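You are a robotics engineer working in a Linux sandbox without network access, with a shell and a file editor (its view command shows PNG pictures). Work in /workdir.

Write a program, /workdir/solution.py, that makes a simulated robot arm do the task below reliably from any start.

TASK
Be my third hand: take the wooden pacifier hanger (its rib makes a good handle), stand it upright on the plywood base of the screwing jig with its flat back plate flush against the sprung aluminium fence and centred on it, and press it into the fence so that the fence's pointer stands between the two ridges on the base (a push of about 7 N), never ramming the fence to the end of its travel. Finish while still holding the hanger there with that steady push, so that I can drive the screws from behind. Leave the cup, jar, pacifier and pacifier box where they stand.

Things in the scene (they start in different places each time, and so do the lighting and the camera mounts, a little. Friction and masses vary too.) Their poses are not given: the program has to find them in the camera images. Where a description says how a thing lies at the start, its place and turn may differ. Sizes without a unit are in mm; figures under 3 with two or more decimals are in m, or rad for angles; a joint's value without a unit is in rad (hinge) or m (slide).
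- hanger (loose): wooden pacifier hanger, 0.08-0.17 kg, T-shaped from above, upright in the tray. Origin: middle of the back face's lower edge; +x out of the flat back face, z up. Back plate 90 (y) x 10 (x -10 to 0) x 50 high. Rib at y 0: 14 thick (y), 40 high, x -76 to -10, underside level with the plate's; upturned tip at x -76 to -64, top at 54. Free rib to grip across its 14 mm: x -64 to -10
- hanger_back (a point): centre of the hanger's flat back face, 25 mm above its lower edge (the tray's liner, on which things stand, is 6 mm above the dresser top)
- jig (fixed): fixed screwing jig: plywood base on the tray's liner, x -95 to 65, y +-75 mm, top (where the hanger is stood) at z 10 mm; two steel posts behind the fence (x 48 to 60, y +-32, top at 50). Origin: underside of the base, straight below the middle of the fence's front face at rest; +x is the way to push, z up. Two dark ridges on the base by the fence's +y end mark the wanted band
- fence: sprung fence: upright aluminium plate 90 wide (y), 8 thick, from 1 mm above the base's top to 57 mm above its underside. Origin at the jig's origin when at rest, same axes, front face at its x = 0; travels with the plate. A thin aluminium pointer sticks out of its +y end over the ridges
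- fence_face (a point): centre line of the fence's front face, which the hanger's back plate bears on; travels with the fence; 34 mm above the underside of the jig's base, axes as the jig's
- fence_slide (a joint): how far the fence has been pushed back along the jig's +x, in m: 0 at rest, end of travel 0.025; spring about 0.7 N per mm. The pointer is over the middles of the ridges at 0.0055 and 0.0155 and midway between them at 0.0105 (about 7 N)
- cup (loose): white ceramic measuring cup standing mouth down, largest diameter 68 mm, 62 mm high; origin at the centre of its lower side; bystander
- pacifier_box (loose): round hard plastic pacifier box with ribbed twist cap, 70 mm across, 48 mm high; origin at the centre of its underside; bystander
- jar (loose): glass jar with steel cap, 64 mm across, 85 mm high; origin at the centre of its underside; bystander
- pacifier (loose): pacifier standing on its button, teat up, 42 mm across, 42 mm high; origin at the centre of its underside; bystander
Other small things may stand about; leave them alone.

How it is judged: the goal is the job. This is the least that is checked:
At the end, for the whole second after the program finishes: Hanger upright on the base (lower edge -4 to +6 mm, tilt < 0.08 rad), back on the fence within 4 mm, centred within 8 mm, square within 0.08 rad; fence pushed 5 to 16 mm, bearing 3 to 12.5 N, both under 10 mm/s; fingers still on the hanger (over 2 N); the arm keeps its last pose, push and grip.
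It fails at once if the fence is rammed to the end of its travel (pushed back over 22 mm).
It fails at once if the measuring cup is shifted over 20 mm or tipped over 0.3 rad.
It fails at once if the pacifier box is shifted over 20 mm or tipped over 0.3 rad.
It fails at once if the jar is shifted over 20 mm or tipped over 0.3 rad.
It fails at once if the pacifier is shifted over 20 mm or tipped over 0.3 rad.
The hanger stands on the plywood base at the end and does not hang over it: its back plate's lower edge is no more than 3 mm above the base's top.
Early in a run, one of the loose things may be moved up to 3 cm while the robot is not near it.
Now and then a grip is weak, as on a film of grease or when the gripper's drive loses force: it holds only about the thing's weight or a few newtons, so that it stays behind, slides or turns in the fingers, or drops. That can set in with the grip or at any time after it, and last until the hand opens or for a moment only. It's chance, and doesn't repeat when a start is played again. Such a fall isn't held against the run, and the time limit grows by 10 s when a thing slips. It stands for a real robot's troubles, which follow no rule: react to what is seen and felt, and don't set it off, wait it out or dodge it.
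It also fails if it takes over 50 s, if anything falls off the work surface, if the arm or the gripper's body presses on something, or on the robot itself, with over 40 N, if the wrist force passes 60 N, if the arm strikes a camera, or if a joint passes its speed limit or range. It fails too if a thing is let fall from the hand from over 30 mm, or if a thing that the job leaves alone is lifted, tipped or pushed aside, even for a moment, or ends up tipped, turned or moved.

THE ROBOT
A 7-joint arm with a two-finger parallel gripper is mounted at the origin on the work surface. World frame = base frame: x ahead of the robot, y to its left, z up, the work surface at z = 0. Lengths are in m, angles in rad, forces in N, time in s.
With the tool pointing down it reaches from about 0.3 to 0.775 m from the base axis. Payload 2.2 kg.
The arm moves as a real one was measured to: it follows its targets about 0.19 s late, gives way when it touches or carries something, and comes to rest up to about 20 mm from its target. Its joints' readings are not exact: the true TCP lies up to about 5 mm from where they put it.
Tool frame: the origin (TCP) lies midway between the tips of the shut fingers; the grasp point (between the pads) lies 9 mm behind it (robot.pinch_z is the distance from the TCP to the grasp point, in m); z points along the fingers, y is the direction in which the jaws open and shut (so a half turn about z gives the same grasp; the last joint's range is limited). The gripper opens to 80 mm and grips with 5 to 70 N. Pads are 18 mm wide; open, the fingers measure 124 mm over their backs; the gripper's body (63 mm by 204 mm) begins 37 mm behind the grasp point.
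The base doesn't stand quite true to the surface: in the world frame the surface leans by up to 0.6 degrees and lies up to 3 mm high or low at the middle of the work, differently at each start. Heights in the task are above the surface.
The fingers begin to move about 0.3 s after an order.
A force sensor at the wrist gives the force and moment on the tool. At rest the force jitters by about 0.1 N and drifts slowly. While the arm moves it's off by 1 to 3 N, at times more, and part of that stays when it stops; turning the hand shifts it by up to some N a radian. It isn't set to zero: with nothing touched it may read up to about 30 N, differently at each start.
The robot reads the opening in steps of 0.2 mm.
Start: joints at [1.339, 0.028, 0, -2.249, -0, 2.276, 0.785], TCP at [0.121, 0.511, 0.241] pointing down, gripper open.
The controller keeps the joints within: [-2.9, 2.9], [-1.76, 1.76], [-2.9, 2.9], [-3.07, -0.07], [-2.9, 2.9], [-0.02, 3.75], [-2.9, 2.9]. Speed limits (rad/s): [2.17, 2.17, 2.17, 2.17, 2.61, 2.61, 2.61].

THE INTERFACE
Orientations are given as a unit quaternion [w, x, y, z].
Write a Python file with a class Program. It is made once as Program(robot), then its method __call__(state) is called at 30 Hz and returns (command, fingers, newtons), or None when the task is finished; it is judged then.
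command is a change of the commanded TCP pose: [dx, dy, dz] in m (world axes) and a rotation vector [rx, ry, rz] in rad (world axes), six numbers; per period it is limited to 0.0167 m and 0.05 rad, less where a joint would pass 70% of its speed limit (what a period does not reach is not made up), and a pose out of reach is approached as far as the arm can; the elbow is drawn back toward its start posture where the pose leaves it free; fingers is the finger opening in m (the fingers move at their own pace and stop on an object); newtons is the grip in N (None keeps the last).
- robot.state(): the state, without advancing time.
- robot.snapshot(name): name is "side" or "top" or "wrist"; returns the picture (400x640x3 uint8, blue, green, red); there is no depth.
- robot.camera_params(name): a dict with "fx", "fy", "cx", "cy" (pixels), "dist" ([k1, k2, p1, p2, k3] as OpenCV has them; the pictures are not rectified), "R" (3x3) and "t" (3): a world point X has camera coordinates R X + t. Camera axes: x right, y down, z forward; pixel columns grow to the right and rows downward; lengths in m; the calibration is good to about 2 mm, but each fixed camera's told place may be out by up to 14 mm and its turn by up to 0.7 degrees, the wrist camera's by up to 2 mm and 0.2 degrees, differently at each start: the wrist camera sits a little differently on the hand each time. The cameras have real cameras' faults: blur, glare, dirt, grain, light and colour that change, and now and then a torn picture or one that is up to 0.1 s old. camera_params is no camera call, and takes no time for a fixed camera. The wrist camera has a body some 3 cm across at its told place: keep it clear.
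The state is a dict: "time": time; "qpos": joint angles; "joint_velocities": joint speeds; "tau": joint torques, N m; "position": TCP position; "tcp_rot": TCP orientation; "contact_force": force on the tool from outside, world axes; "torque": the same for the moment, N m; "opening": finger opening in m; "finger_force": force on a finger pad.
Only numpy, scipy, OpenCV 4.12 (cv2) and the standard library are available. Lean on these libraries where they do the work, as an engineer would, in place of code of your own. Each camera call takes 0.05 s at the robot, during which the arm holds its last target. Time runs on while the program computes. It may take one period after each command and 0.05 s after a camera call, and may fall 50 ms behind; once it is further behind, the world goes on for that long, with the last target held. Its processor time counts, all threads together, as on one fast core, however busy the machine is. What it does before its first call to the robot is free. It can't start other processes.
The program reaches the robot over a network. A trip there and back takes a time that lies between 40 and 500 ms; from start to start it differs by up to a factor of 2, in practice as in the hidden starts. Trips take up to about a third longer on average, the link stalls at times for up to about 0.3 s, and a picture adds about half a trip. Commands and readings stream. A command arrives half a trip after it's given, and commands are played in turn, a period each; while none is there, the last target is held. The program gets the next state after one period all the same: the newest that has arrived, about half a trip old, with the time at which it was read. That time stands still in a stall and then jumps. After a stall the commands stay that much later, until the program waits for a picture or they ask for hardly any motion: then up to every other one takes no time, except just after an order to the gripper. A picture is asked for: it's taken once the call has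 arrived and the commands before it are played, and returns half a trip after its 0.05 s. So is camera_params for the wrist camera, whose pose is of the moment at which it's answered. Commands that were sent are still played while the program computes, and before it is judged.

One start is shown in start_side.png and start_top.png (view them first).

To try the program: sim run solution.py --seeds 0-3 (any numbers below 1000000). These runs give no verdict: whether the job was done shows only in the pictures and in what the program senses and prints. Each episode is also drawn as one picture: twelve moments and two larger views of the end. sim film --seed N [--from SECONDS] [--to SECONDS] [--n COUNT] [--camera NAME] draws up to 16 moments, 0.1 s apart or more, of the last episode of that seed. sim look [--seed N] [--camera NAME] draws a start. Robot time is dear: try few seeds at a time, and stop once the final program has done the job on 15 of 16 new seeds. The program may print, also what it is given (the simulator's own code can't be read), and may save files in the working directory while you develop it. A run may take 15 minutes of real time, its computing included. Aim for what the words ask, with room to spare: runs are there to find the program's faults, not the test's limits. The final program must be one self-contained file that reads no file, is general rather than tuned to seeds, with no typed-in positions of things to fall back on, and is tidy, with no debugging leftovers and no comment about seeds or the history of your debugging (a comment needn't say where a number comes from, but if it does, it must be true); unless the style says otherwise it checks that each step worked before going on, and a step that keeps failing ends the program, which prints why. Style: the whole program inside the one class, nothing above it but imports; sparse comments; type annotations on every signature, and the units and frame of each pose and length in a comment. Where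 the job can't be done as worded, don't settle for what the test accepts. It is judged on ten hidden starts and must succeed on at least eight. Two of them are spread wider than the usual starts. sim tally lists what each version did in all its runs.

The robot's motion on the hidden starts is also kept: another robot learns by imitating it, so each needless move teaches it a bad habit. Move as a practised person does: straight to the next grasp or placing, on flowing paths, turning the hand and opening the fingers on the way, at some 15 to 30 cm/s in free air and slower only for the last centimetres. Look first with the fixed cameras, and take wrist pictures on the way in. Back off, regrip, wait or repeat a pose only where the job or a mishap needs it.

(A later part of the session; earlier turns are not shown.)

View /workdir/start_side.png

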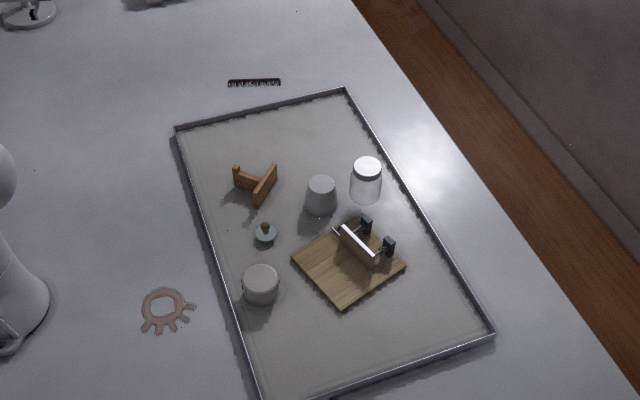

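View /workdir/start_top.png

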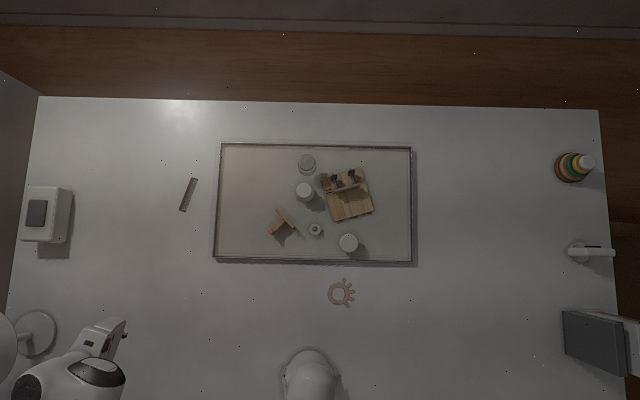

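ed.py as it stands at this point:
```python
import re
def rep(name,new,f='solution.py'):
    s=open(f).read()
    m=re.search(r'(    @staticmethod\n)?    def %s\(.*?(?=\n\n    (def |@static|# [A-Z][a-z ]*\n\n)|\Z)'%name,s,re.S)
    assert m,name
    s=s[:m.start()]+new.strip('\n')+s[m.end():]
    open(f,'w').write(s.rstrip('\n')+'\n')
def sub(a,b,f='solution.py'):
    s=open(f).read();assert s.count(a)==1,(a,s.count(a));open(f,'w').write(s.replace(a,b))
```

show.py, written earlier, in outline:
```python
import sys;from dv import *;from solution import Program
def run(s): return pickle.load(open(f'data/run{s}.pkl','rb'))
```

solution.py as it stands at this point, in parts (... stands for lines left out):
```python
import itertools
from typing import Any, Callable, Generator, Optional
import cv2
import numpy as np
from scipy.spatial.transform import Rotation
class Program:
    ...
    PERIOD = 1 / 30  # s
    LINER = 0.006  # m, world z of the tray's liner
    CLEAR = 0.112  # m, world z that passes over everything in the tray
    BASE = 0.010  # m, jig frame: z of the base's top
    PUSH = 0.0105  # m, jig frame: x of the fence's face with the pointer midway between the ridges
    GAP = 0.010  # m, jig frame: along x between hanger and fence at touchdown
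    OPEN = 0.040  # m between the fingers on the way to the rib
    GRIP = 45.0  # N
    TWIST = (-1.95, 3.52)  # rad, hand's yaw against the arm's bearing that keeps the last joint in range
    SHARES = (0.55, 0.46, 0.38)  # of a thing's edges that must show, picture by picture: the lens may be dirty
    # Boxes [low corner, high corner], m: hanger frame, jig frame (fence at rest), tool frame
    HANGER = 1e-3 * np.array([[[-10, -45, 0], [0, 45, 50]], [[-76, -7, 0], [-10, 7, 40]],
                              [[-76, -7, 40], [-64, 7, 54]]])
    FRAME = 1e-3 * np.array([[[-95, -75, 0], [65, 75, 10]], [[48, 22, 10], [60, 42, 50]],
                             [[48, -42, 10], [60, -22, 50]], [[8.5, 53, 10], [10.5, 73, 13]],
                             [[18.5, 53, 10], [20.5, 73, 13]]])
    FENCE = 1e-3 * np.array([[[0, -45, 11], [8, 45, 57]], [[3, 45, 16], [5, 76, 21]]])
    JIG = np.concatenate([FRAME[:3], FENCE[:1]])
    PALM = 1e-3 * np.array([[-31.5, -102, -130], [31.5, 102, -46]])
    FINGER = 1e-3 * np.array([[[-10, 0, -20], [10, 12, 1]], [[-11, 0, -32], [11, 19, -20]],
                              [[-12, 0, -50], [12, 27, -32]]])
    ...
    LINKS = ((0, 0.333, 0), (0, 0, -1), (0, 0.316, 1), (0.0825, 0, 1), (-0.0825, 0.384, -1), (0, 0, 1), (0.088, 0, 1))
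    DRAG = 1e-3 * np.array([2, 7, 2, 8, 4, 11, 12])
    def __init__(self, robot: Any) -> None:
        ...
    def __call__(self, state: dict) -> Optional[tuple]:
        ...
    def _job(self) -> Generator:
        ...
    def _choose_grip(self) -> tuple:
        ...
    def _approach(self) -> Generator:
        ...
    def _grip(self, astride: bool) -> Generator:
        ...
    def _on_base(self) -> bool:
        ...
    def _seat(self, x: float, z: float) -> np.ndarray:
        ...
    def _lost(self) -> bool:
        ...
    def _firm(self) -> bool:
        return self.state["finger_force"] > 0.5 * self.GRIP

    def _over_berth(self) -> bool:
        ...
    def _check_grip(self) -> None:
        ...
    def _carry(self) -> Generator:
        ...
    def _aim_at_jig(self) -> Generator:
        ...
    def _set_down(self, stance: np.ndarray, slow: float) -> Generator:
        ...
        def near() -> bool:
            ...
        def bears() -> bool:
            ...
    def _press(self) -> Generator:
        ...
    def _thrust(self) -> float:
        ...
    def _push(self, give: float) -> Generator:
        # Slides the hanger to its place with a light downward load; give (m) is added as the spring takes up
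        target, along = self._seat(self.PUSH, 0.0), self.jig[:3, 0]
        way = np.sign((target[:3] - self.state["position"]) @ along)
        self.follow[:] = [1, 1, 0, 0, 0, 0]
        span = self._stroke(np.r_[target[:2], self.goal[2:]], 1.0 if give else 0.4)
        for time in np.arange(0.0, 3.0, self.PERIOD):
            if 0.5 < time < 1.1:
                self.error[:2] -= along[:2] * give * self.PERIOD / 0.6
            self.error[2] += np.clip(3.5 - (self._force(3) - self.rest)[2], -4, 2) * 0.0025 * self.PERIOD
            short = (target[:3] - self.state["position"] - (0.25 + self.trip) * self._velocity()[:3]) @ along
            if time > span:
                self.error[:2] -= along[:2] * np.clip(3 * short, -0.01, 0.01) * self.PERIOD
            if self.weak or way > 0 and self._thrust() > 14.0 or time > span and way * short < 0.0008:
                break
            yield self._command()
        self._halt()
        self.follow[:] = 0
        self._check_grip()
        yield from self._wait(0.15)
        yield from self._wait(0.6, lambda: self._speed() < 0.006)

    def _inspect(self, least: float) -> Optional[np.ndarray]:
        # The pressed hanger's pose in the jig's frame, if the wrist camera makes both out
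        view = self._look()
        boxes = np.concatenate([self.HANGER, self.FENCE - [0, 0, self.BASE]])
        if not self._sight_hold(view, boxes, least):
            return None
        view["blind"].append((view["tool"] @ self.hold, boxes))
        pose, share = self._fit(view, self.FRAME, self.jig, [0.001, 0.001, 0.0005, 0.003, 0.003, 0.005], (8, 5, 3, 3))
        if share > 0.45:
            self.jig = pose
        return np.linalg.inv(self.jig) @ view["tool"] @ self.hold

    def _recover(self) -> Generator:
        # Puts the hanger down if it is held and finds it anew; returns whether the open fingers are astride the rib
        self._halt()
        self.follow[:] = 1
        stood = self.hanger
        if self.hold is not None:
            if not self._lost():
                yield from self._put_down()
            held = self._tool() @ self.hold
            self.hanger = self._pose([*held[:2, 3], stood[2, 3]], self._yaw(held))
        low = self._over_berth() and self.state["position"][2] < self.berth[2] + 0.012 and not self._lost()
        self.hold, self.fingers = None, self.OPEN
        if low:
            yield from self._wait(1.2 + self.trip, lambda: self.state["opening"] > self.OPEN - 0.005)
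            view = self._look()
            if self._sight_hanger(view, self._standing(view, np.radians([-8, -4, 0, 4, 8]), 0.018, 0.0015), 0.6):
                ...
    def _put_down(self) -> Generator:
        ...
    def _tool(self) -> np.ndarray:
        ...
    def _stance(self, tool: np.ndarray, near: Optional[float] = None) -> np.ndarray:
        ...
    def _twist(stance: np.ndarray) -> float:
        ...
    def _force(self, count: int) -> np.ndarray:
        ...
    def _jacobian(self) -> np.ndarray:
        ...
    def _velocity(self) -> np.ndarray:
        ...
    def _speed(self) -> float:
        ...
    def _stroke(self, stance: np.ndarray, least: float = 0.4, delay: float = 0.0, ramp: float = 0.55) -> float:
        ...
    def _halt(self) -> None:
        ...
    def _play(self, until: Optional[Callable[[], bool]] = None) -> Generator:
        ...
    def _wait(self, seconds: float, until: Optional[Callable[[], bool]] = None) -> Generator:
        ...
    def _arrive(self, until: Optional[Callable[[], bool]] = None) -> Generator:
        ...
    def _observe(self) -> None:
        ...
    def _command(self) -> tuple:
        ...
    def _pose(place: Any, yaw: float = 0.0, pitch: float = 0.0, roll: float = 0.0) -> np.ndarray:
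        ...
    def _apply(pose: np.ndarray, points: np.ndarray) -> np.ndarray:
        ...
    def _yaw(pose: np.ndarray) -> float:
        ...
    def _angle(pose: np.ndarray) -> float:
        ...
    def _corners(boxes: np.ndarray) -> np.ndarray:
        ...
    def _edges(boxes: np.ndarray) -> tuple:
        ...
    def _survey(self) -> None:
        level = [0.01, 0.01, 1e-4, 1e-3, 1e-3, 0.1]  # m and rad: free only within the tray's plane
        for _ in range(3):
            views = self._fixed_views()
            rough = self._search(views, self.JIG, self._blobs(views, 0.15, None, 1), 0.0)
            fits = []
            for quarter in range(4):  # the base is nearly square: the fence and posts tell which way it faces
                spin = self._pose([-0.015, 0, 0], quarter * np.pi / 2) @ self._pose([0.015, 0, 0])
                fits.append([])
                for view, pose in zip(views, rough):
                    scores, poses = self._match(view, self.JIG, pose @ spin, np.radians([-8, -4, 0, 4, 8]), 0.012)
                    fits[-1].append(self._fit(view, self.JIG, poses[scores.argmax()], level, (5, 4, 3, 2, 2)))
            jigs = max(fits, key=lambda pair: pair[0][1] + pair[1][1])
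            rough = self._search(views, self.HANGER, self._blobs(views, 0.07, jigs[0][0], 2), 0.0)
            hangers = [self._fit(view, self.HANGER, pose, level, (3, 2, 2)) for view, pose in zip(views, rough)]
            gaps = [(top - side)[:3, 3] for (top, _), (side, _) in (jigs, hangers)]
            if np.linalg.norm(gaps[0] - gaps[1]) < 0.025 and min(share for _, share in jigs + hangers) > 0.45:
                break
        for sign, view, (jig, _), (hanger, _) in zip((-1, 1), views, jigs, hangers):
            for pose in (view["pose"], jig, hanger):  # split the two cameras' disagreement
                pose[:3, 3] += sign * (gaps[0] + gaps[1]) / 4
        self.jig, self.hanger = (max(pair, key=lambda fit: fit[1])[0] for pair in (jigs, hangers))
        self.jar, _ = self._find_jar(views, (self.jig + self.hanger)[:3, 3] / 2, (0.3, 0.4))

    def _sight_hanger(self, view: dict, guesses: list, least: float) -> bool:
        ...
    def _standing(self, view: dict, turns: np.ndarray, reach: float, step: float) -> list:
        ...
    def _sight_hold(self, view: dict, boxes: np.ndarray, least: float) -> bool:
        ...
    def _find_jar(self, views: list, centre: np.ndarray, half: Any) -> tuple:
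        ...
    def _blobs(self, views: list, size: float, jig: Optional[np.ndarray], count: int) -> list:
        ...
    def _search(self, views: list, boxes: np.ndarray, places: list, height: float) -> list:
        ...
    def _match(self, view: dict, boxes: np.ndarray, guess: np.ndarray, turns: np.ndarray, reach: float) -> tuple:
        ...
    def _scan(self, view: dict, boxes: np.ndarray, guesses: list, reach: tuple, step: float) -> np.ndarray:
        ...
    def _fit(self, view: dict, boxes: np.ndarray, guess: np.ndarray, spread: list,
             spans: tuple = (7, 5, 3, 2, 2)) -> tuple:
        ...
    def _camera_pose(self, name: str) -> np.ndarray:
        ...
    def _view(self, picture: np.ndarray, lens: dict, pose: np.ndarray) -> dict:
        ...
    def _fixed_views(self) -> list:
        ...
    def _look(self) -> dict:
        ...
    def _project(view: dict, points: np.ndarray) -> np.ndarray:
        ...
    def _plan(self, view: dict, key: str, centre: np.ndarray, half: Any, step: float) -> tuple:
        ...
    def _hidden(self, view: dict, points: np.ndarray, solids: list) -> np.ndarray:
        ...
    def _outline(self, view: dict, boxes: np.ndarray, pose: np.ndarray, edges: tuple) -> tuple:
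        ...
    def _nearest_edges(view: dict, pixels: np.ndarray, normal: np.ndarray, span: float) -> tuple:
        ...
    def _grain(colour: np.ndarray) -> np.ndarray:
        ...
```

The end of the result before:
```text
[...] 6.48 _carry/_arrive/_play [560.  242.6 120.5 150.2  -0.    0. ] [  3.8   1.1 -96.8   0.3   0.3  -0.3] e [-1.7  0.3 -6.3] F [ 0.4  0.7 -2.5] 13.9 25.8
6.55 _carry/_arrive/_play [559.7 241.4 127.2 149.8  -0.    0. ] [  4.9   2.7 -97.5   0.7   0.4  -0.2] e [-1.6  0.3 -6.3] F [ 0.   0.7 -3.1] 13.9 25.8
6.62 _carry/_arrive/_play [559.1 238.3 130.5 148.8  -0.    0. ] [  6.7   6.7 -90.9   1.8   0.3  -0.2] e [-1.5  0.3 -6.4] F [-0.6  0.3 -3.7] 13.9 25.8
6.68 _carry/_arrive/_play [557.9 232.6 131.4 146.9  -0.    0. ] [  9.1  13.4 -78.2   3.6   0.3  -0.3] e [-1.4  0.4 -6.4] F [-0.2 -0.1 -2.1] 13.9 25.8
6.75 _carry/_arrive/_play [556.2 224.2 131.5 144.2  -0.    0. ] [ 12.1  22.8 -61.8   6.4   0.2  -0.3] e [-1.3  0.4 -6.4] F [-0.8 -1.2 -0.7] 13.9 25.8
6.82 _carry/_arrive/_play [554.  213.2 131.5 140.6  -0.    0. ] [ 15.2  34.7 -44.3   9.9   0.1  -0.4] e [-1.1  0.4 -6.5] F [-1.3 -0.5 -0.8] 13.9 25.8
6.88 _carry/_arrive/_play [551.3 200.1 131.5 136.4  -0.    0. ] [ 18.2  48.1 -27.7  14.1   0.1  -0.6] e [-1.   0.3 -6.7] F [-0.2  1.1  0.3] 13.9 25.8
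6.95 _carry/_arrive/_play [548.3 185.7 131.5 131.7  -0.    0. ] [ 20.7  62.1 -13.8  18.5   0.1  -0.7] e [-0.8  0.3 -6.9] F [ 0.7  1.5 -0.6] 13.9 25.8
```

```bash
cd /workdir; python3 show.py 2 113 103 >/dev/null; python3 show.py log 103 7 15.2 15 | awk '{print $1,$2,$NF}' | tr '\n' ';'; python3 show.py log 113 12.3 15.5 6 | cut -c1-160
```

View /workdir/m.png

```text
7.01 _carry/_arrive/_play 25.8;7.52 _carry/_arrive/_play 25.8;8.02 _carry/_arrive/_play 25.8;8.52 _carry/_arrive/_play 25.8;9.01 _carry/_arrive/_wait 25.8;9.89 _carry/_set_down/_play 25.8;10.39 _carry/_set_down/_play 25.8;10.89 _carry/_set_down/_play 25.8;11.38 _carry/_set_down/_play 25.8;11.89 _press/_push 25.8;12.38 _press/_push 25.8;12.89 _press/_push/_wait 45.0;13.53 _press/_push 45.0;14.03 _press/_push 45.0;14.53 _press/_push 45.0;12.30 _carry/_set_down/_play [593.7 202.9  30.2   5.1  -0.4   0.1] [ 0.4 -1.2  9.2 -0.3 -0.2 -0.4] e [-3.5 -1.  -2.7] F [-1.2 -1.3  4.8] 13.9 45.0
12.50 _press/_push [594.7 203.   36.8   5.1  -0.4   0.1] [-0.1 -0.9  2.8 -0.2 -0.2 -0.3] e [-3.3 -1.2 -3.1] F [-1.5 -1.3  3.4] 13.9 45.0
12.70 _press/_push [600.  203.5  36.8   5.1  -0.4   0.1] [-5.1 -1.   3.1 -0.1 -0.2 -0.3] e [-3.  -1.3 -2.9] F [ 0.1 -0.7  0.8] 13.9 45.0
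12.90 _press/_push [607.9 204.2  36.8   5.1  -0.4   0.1] [-12.2  -1.5   3.    0.1  -0.2  -0.2] e [-4.4 -1.6 -2.3] F [-1.4 -0.2  2. ] 13.9 45.0
13.10 _press/_push [613.2 204.6  36.8   5.1  -0.4   0.1] [-11.8  -1.8   3.1   0.4  -0.3  -0.2] e [-8.1 -2.  -2.1] F [-1.6 -0.3  1.5] 13.9 45.0
13.30 _press/_push [614.2 204.7  36.8   5.1  -0.4   0.1] [-7.2 -1.8  2.6  0.1  0.3 -0.2] e [-11.7  -2.5  -2.1] F [-5.3 -0.8  3.6] 13.9 45.0
13.49 _press/_push/_wait [614.2 204.7  36.8   5.1  -0.4   0.1] [-3.9 -1.6  2.6  0.1  0.7 -0.3] e [-12.9  -2.6  -2.3] F [-7.  -1.8  4.9] 13.9 45.0
13.88 _press/_wait [614.2 204.7  36.8   5.1  -0.4   0.1] [-2.5 -1.5  2.6  0.1  0.9 -0.3] e [-12.9  -2.6  -2.3] F [-8.3 -1.8  4.7] 13.9 45.0
14.09 _press/_push [613.8 204.9  36.8   5.1  -0.4   0.1] [-2.1 -1.7  2.6  0.1  0.9 -0.3] e [-14.1  -3.4  -3.5] F [-8.5 -1.7  4.8] 13.9 45.0
14.29 _press/_push [613.5 205.1  36.8   5.1  -0.4   0.1] [-1.6 -1.8  2.7  0.   0.9 -0.3] e [-14.8  -3.8  -4.5] F [-8.2 -2.3  3.9] 13.9 45.0
14.49 _press/_push [613.5 205.1  36.8   5.1  -0.4   0.1] [-1.5 -1.8  2.8 -0.   1.  -0.4] e [-15.9  -4.5  -5. ] F [-8.4 -2.7  3. ] 13.9 45.0
14.69 _press/_push [613.5 205.1  36.8   5.1  -0.4   0.1] [-1.4 -1.8  2.8 -0.   1.1 -0.4] e [-16.9  -5.1  -5.4] F [-8.9 -3.1  3.3] 13.9 45.0
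14.88 _press/_push/_wait [613.5 205.1  36.8   5.1  -0.4   0.1] [-1.2 -1.7  2.9 -0.1  1.2 -0.5] e [-17.4  -5.4  -5.7] F [-8.8 -3.2  3.3] 13.9 45.0
```

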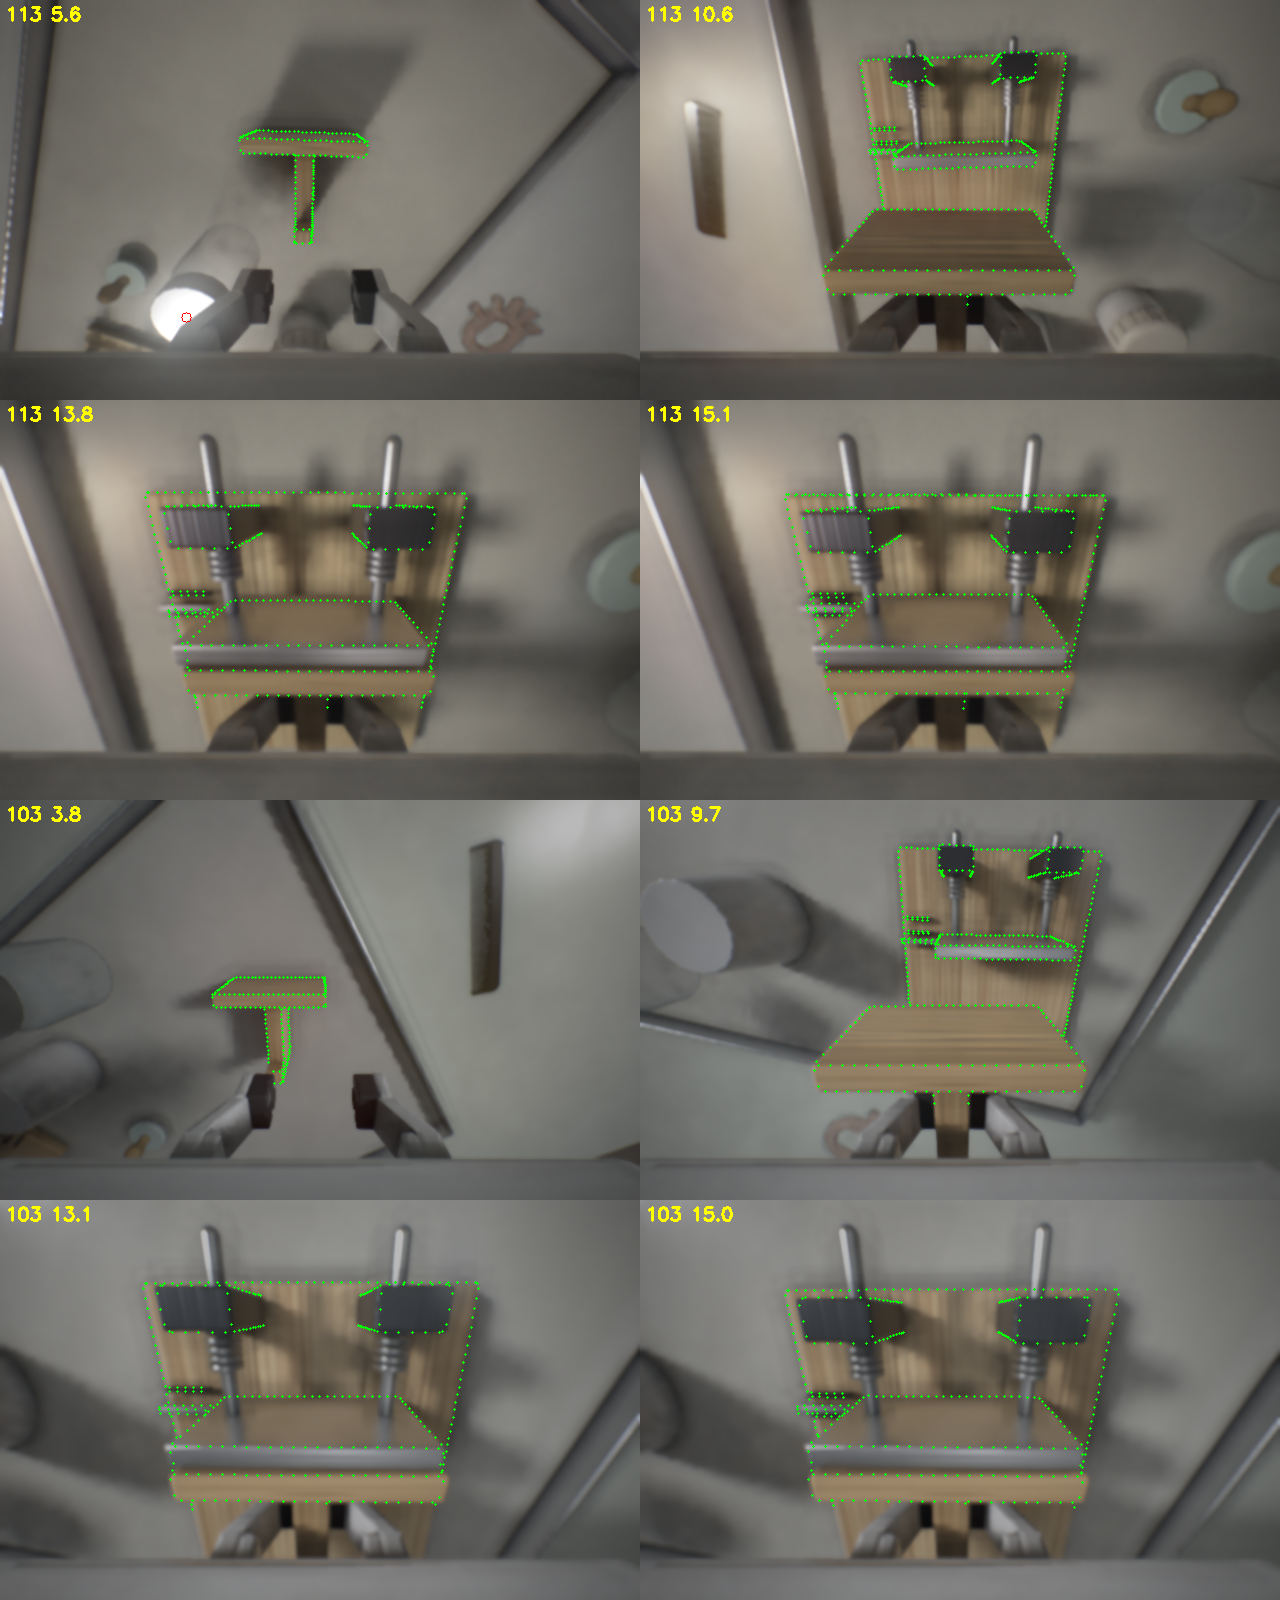

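```bash
cd /workdir; python3 - <<'E'
from ed import *
sub("> 0.5 * self.GRIP","> 0.75 * self.GRIP")
sub("(-1.95, 3.52)","(-1.95, 3.45)")
sub("(0.25 + self.trip) * self._velocity()","(0.14 + self.trip) * self._velocity()")
sub("way * short < 0.0008","way * short < 0.0006")
rep('_inspect','''
    def _inspect(self, least: float) -> Optional[np.ndarray]:
        # The pressed hanger's pose in the jig's frame, if the wrist camera makes it out
        view = self._look()
        hand, held = view["blind"][0], view["tool"] @ self.hold
        x, y, _ = (np.linalg.inv(self.jig) @ held)[:3, 3]
        boxes = np.concatenate([self.HANGER, self.FENCE - [0, y, self.BASE]])
        if not self._sight_hold(view, boxes, least):
            return None
        held = view["tool"] @ self.hold
        view["blind"] = [hand, (held, boxes)]
        pose, share = self._fit(view, self.FRAME, self.jig, [0.001, 0.001, 0.0005, 0.003, 0.003, 0.005], (8, 5, 3, 3))
        if share > least:
            self.jig = pose
        local = np.linalg.inv(self.jig) @ held
        view["blind"] = [hand, (held, self.HANGER)]
        fence, share = self._fit(view, self.FENCE, self.jig @ self._pose([local[0, 3], 0, 0]),
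                                 [0.005, 0.001, 0.0003, 0.002, 0.002, 0.005], (8, 5, 3, 3))
        if share > 0.65:  # where the fence itself shows, it tells its travel best
            local[0, 3] = (np.linalg.inv(self.jig) @ fence)[0, 3]
            self.hold = np.linalg.inv(view["tool"]) @ self.jig @ local
        return local
''')
sub('''        x, y, _ = (np.linalg.inv(self.jig) @ held)[:3, 3]
        boxes = np.concatenate([self.HANGER, self.FENCE - [0, y, self.BASE]])''','''        aside = (np.linalg.inv(self.jig) @ held)[1, 3]
        boxes = np.concatenate([self.HANGER, self.FENCE - [0, aside, self.BASE]])''')
sub('''                    fits[-1].append(self._fit(view, self.JIG, poses[scores.argmax()], level, (5, 4, 3, 2, 2)))
''','''                    guess = self._scan(view, self.JIG, [poses[scores.argmax()]], (0.014, 0.014, 0), 0.002)
                    fits[-1].append(self._fit(view, self.JIG, guess, level, (3, 2, 2)))
''')
sub('''            gaps = [(top - side)[:3, 3] for (top, _), (side, _) in (jigs, hangers)]
            if np.linalg.norm(gaps[0] - gaps[1]) < 0.025 and min(share for _, share in jigs + hangers) > 0.45:
                break
''','''            gaps = [(top - side)[:3, 3] for (top, one), (side, other) in (jigs, hangers) if min(one, other) > 0.55]
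            if gaps and np.linalg.norm(gaps[0] - gaps[-1]) < 0.04 and max(hangers[0][1], hangers[1][1]) > 0.6:
                break
''')
sub("sign * (gaps[0] + gaps[1]) / 4","sign * np.mean(gaps or [0.0], axis=0) / 2")
E
cat > t6.py <<'E'
from show import *
import time
class Rb:
    pinch_z=.0088
    def state(s): return {'time':0}
    def snapshot(s,n): s.n+=1;return s.d[n]
np.set_printoptions(precision=1)
for s in list(range(24))+list(range(100,116)):
    r=Rb();r.n=0;P.robot=r
    if s<100: d=load(s);r.d=d;P.lenses={c:d[c+'_p'] for c in('top','side')}
    else:
        V=run(s)[1];r.d={'top':V[0]['pic'],'side':V[1]['pic']};P.lenses={'top':V[0]['lens'],'side':V[1]['lens']}
    t=time.time();P._survey();t=time.time()-t
    P.goal=np.array([.12,.51,.24,1.34,0,0]);P.jar_room=.009;P.blocked=[];t1=time.time();st,g,op=P._choose_grip()
    ex=''
    if s>=100: L=run(s)[0];ex=(vec(np.linalg.inv(L[-1]['jig'])@P.jig)[[0,1,3]],vec(np.linalg.inv(L[-1]['hanger'])@P.hanger)[[0,1,3]])
    print(s,r.n,'%.2f %.3f'%(t,time.time()-t1),round(np.degrees(P._yaw(P.jig))),(P._apply(np.linalg.inv(P.hanger),P.jar)[:2]*1e3).round(),'grip',g[:3,3]*1e3,'flip',g[0,0]<0,'skew %.2f lean %.2f op %.3f'%(np.arcsin(np.sin(st[3]-P._yaw(P.hanger))),st[5],op),*ex)
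# replay of the final inspection
for s in range(100,116):
    L,V=run(s)
    for r in V:
        if r['tool'] is None or r['hold'] is None or not any(len(f[0])==5 for f in r['fits']): continue
        P.state=r['state'];P.hold=r['hold'];P.jig=r['jig'];v=P._view(r['pic'],r['lens'],r['pose']);v.update(tool=r['tool'],blind=list(r['blind']));P._look=lambda:v
        sh=[];f0=Program._fit
        def fit(*a,**k): o=f0(P,*a,**k);sh.append(round(o[1],2));return o
        P._fit=fit;l=P._inspect(.55);print(s,vec(l),sh,'shift',vec(np.linalg.inv(r['hold'])@P.hold))
E
python3 t6.py
```

```text
0 2 0.35 0.021 -20 [196. -54.] grip [-28.    0.   22.2] flip False skew -0.00 lean -0.00 op 0.040
1 2 0.34 0.021 18 [   9. -224.] grip [-28.    0.   22.2] flip False skew 0.00 lean -0.00 op 0.040
2 2 0.35 0.019 -17 [ -75. -121.] grip [-28.    0.   22.2] flip True skew 0.00 lean 0.00 op 0.066
3 2 0.34 0.022 3 [-230.   20.] grip [-28.    0.   22.2] flip False skew 0.00 lean 0.00 op 0.040
4 2 0.34 0.022 -17 [184. -69.] grip [-28.    0.   22.2] flip False skew 0.00 lean 0.00 op 0.040
5 2 0.33 0.021 -9 [-102.  233.] grip [-28.    0.   22.2] flip False skew 0.00 lean 0.00 op 0.040
6 2 0.33 0.020 -5 [138.  10.] grip [-28.    0.   22.2] flip False skew 0.00 lean 0.00 op 0.040
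7 2 0.34 0.021 -11 [-151. -193.] grip [-28.    0.   22.2] flip False skew 0.00 lean -0.00 op 0.040
8 2 0.34 0.022 11 [  21. -195.] grip [-28.    0.   22.2] flip False skew 0.00 lean 0.00 op 0.040
9 2 0.34 0.020 11 [71. 29.] grip [-28.    0.   22.2] flip False skew -0.00 lean -0.00 op 0.040
10 2 0.33 0.021 -15 [226. 100.] grip [-28.    0.   22.2] flip False skew -0.00 lean 0.00 op 0.040
11 2 0.35 0.022 -19 [ 205. -244.] grip [-28.    0.   22.2] flip False skew 0.00 lean -0.00 op 0.040
12 2 0.35 0.022 -14 [-133. -110.] grip [-28.    0.   22.2] flip False skew 0.00 lean -0.00 op 0.040
13 2 0.36 0.019 -10 [  24. -109.] grip [-44.    0.   22.2] flip False skew -0.00 lean 0.00 op 0.040
14 2 0.35 0.015 15 [ 90. 112.] grip [-44.    0.   22.2] flip False skew -0.36 lean -0.00 op 0.040
15 2 0.35 0.022 -18 [187. -99.] grip [-28.    0.   22.2] flip False skew 0.00 lean 0.00 op 0.040
16 2 0.35 0.016 -6 [ 81. -22.] grip [-28.    0.   22.2] flip True skew -0.00 lean 0.00 op 0.040
17 2 0.35 0.018 -6 [ 113. -125.] grip [-28.    0.   22.2] flip False skew -0.00 lean -0.00 op 0.040
18 2 0.34 0.022 -17 [-58. 317.] grip [-28.    0.   22.2] flip False skew 0.00 lean 0.00 op 0.040
19 2 0.32 0.020 -17 [  41. -139.] grip [-28.    0.   22.2] flip False skew 0.00 lean 0.00 op 0.040
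20 2 0.32 0.020 2 [-125.   49.] grip [-28.    0.   22.2] flip False skew 0.00 lean -0.00 op 0.040
21 2 0.33 0.014 -17 [ -62. -154.] grip [-28.    0.   22.2] flip True skew 0.00 lean -0.00 op 0.040
22 2 0.32 0.020 6 [ 70. 277.] grip [-28.    0.   22.2] flip False skew 0.00 lean -0.00 op 0.040
23 2 0.34 0.022 -16 [113.  43.] grip [-28.    0.   22.2] flip False skew -0.00 lean 0.00 op 0.040
100 2 0.35 0.026 -19 [-245.   39.] grip [-28.    0.   22.2] flip False skew -0.00 lean -0.00 op 0.040 [ -3.9 -16.5  -0.8] [ 15.5 -30.2   1.7]
101 2 0.36 0.030 4 [ 127. -167.] grip [-28.    0.   22.2] flip False skew 0.00 lean -0.00 op 0.040 [-1.7 -3.9 -0.6] [ -3.5 -10.1  -0.8]
102 2 0.36 0.028 -8 [-170.  -49.] grip [-28.    0.   22.2] flip False skew 0.00 lean 0.00 op 0.040 [ 3.8 -4.1 -0.5] [11.5 24.5  0. ]
103 2 0.33 0.027 15 [  9. 215.] grip [-28.    0.   22.2] flip False skew -0.00 lean 0.00 op 0.040 [ 3.  27.7 -0.4] [ 22.3 -38.1   0. ]
104 2 0.31 0.026 -15 [226. -60.] grip [-28.    0.   22.2] flip False skew 0.00 lean 0.00 op 0.040 [-16.2  -0.5  -0.3] [28.   5.  -0.5]
105 2 0.32 0.025 0 [ 93. 146.] grip [-28.    0.   22.2] flip False skew -0.00 lean -0.00 op 0.040 [ 8.1  7.5 -1.1] [ -4.8 -13.5  -1.5]
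106 2 0.34 0.022 -2 [ 170. -138.] grip [-28.    0.   22.2] flip True skew 0.00 lean 0.00 op 0.040 [-4.  -2.8 -1. ] [ 10.7 -24.8   0.4]
107 2 0.34 0.030 9 [ 137. -188.] grip [-28.    0.   22.2] flip True skew -0.00 lean -0.00 op 0.040 [-11.8  -3.9  -0.9] [ -0.  -25.6   0.9]
108 2 0.34 0.028 -7 [150.  -9.] grip [-28.    0.   22.2] flip False skew 0.00 lean -0.00 op 0.040 [ 8.5  6.9 -1. ] [ 32.  -19.   -0.3]
109 2 0.33 0.026 -7 [-195.  -19.] grip [-28.    0.   22.2] flip False skew 0.00 lean -0.00 op 0.040 [-2.2  0.1 -0.7] [-3.9  4.8 -1. ]
110 2 0.34 0.031 1 [-146.   52.] grip [-28.    0.   22.2] flip False skew 0.00 lean -0.00 op 0.040 [-5.1 -0.6  0.1] [ 7.7  7.5 -0.7]
111 2 0.35 0.028 5 [ 49. 220.] grip [-28.    0.   22.2] flip False skew -0.00 lean 0.00 op 0.040 [ 8.2 -5.4 -1.7] [ 22.7 -34.2   0.1]
112 2 0.34 0.030 -19 [ -23. -159.] grip [-28.    0.   22.2] flip True skew 0.00 lean -0.00 op 0.040 [-2.4  4.8 -0.8] [-2.5  7.5 -1.1]
113 2 0.33 0.029 4 [-103.   90.] grip [-28.    0.   22.2] flip False skew -0.00 lean -0.00 op 0.040 [ 1.9  3.4 -1.1] [-18.5  -2.2   0.5]
114 2 0.33 0.029 8 [133.  79.] grip [-36.    0.   22.2] flip False skew -0.08 lean 0.00 op 0.040 [-2.2  0.2 -1. ] [ 9.6 -6.  -0.9]
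115 2 0.34 0.021 13 [-190.   57.] grip [-28.    0.   22.2] flip False skew -0.00 lean -0.00 op 0.040 [ 0.1 -2.7 -0.3] [-1.6 -1.4 -1.3]
100 [ 9.6 -2.2  9.5  0.1  0.2 -0.4] [0.79, 0.91, 0.82] shift [ 0.9  0.2  0.4 -0.  -0.4  0.6]
101 [ 8.7  0.1  9.2 -0.4  0.2  0.3] [0.79, 0.81, 0.81] shift [ 1.  -0.1 -0.  -0.6 -0.4 -0.3]
101 [ 9.7 -0.1  9.9 -0.4  0.4  0.3] [0.77, 0.84, 0.81] shift [ 0.7 -0.1  0.2 -0.2 -0.   0. ]
102 [10.3 -2.7  8.7  0.4  0.1 -0.4] [0.78, 0.76, 0.83] shift [ 1.6  0.2  0.   0.6 -1.1  0. ]
103 [ 6.8  0.2  8.   0.1 -0.8 -0.5] [0.72, 0.82, 0.64] shift [-2.4  1.   1.2 -0.2 -0.5 -0.5]
103 [10.3  0.   9.1 -0.4 -0.   0.1] [0.76, 0.89, 0.74] shift [ 0.7  0.1  0.3 -0.3  0.   0.3]
104 [11.1 -0.3  8.9  0.6  0.4 -0.6] [0.82, 0.83, 0.82] shift [ 1.2  0.3  0.3  0.9 -0.5  0.2]
105 [11.2  1.1  8.5  0.3  0.2 -0.6] [0.86, 0.85, 0.88] shift [ 1.3  0.1  0.2  0.4 -0.8 -0.1]
106 [10.1 -1.5  8.7  0.3  0.9 -1. ] [0.88, 0.97, 0.0] shift [-0.8 -0.1  0.1  0.2  0.1 -0.4]
107 [10.6 -1.2 10.3  0.2  0.6  0.5] [0.78, 0.96, 0.0] shift [-0.1 -0.1  0.2 -0.5 -0.3  0.9]
108 [10.1 -0.8  8.7 -0.2  0.1  0.1] [0.84, 0.86, 0.79] shift [ 1.2  0.2  0.3  0.1 -0.7  0.1]
109 [ 9.1  0.6  9.6 -1.1  0.7  0.9] [0.72, 0.85, 0.82] shift [ 1.1  0.3  0.1 -1.1  0.1  0.4]
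110 [10.1  1.1  8.8  0.3  0.  -0.6] [0.81, 0.85, 0.88] shift [ 1.2 -0.3  0.6  0.5 -0.9 -0.6]
111 [ 9.8  1.   7.5  0.1 -0.4 -0.6] [0.8, 0.83, 0.74] shift [ 1.5  0.2 -0.1  0.2 -1.2 -0.3]
112 [13.  -0.5  8.4  0.3  0.8 -0.7] [0.77, 0.95, 0.0] shift [ 0.6 -0.1  0.2 -0.  -0.4 -0.2]
112 [11.2  2.4  8.4  0.1  0.7 -0.9] [0.8, 0.96, 0.0] shift [ 0.1 -0.3 -0.1 -0.  -0.2 -0.1]
113 [10.  -2.2  8.4 -0.1  0.  -0.5] [0.75, 0.91, 0.74] shift [ 1.3  0.7 -0.4 -0.1 -0.9 -0.3]
113 [11.1 -2.4  8.7 -0.5  0.3  0.1] [0.79, 0.9, 0.75] shift [ 2.  -0.2  0.3  0.4 -0.7  0. ]
114 [ 8.4  3.  10.3 -0.8  0.9  0.5] [0.79, 0.85, 0.75] shift [ 0.9  0.5  0.6 -0.6  0.3  0.4]
114 [ 9.2  2.1 10.5 -0.7  0.8  0.8] [0.84, 0.83, 0.79] shift [ 0.4  1.1  0.1 -0.  -0.1 -0.1]
115 [10.2  1.2  9.7 -0.3  0.3  0.5] [0.85, 0.91, 0.82] shift [ 0.9  0.2  0.  -0.4 -0.4 -0.2]
```

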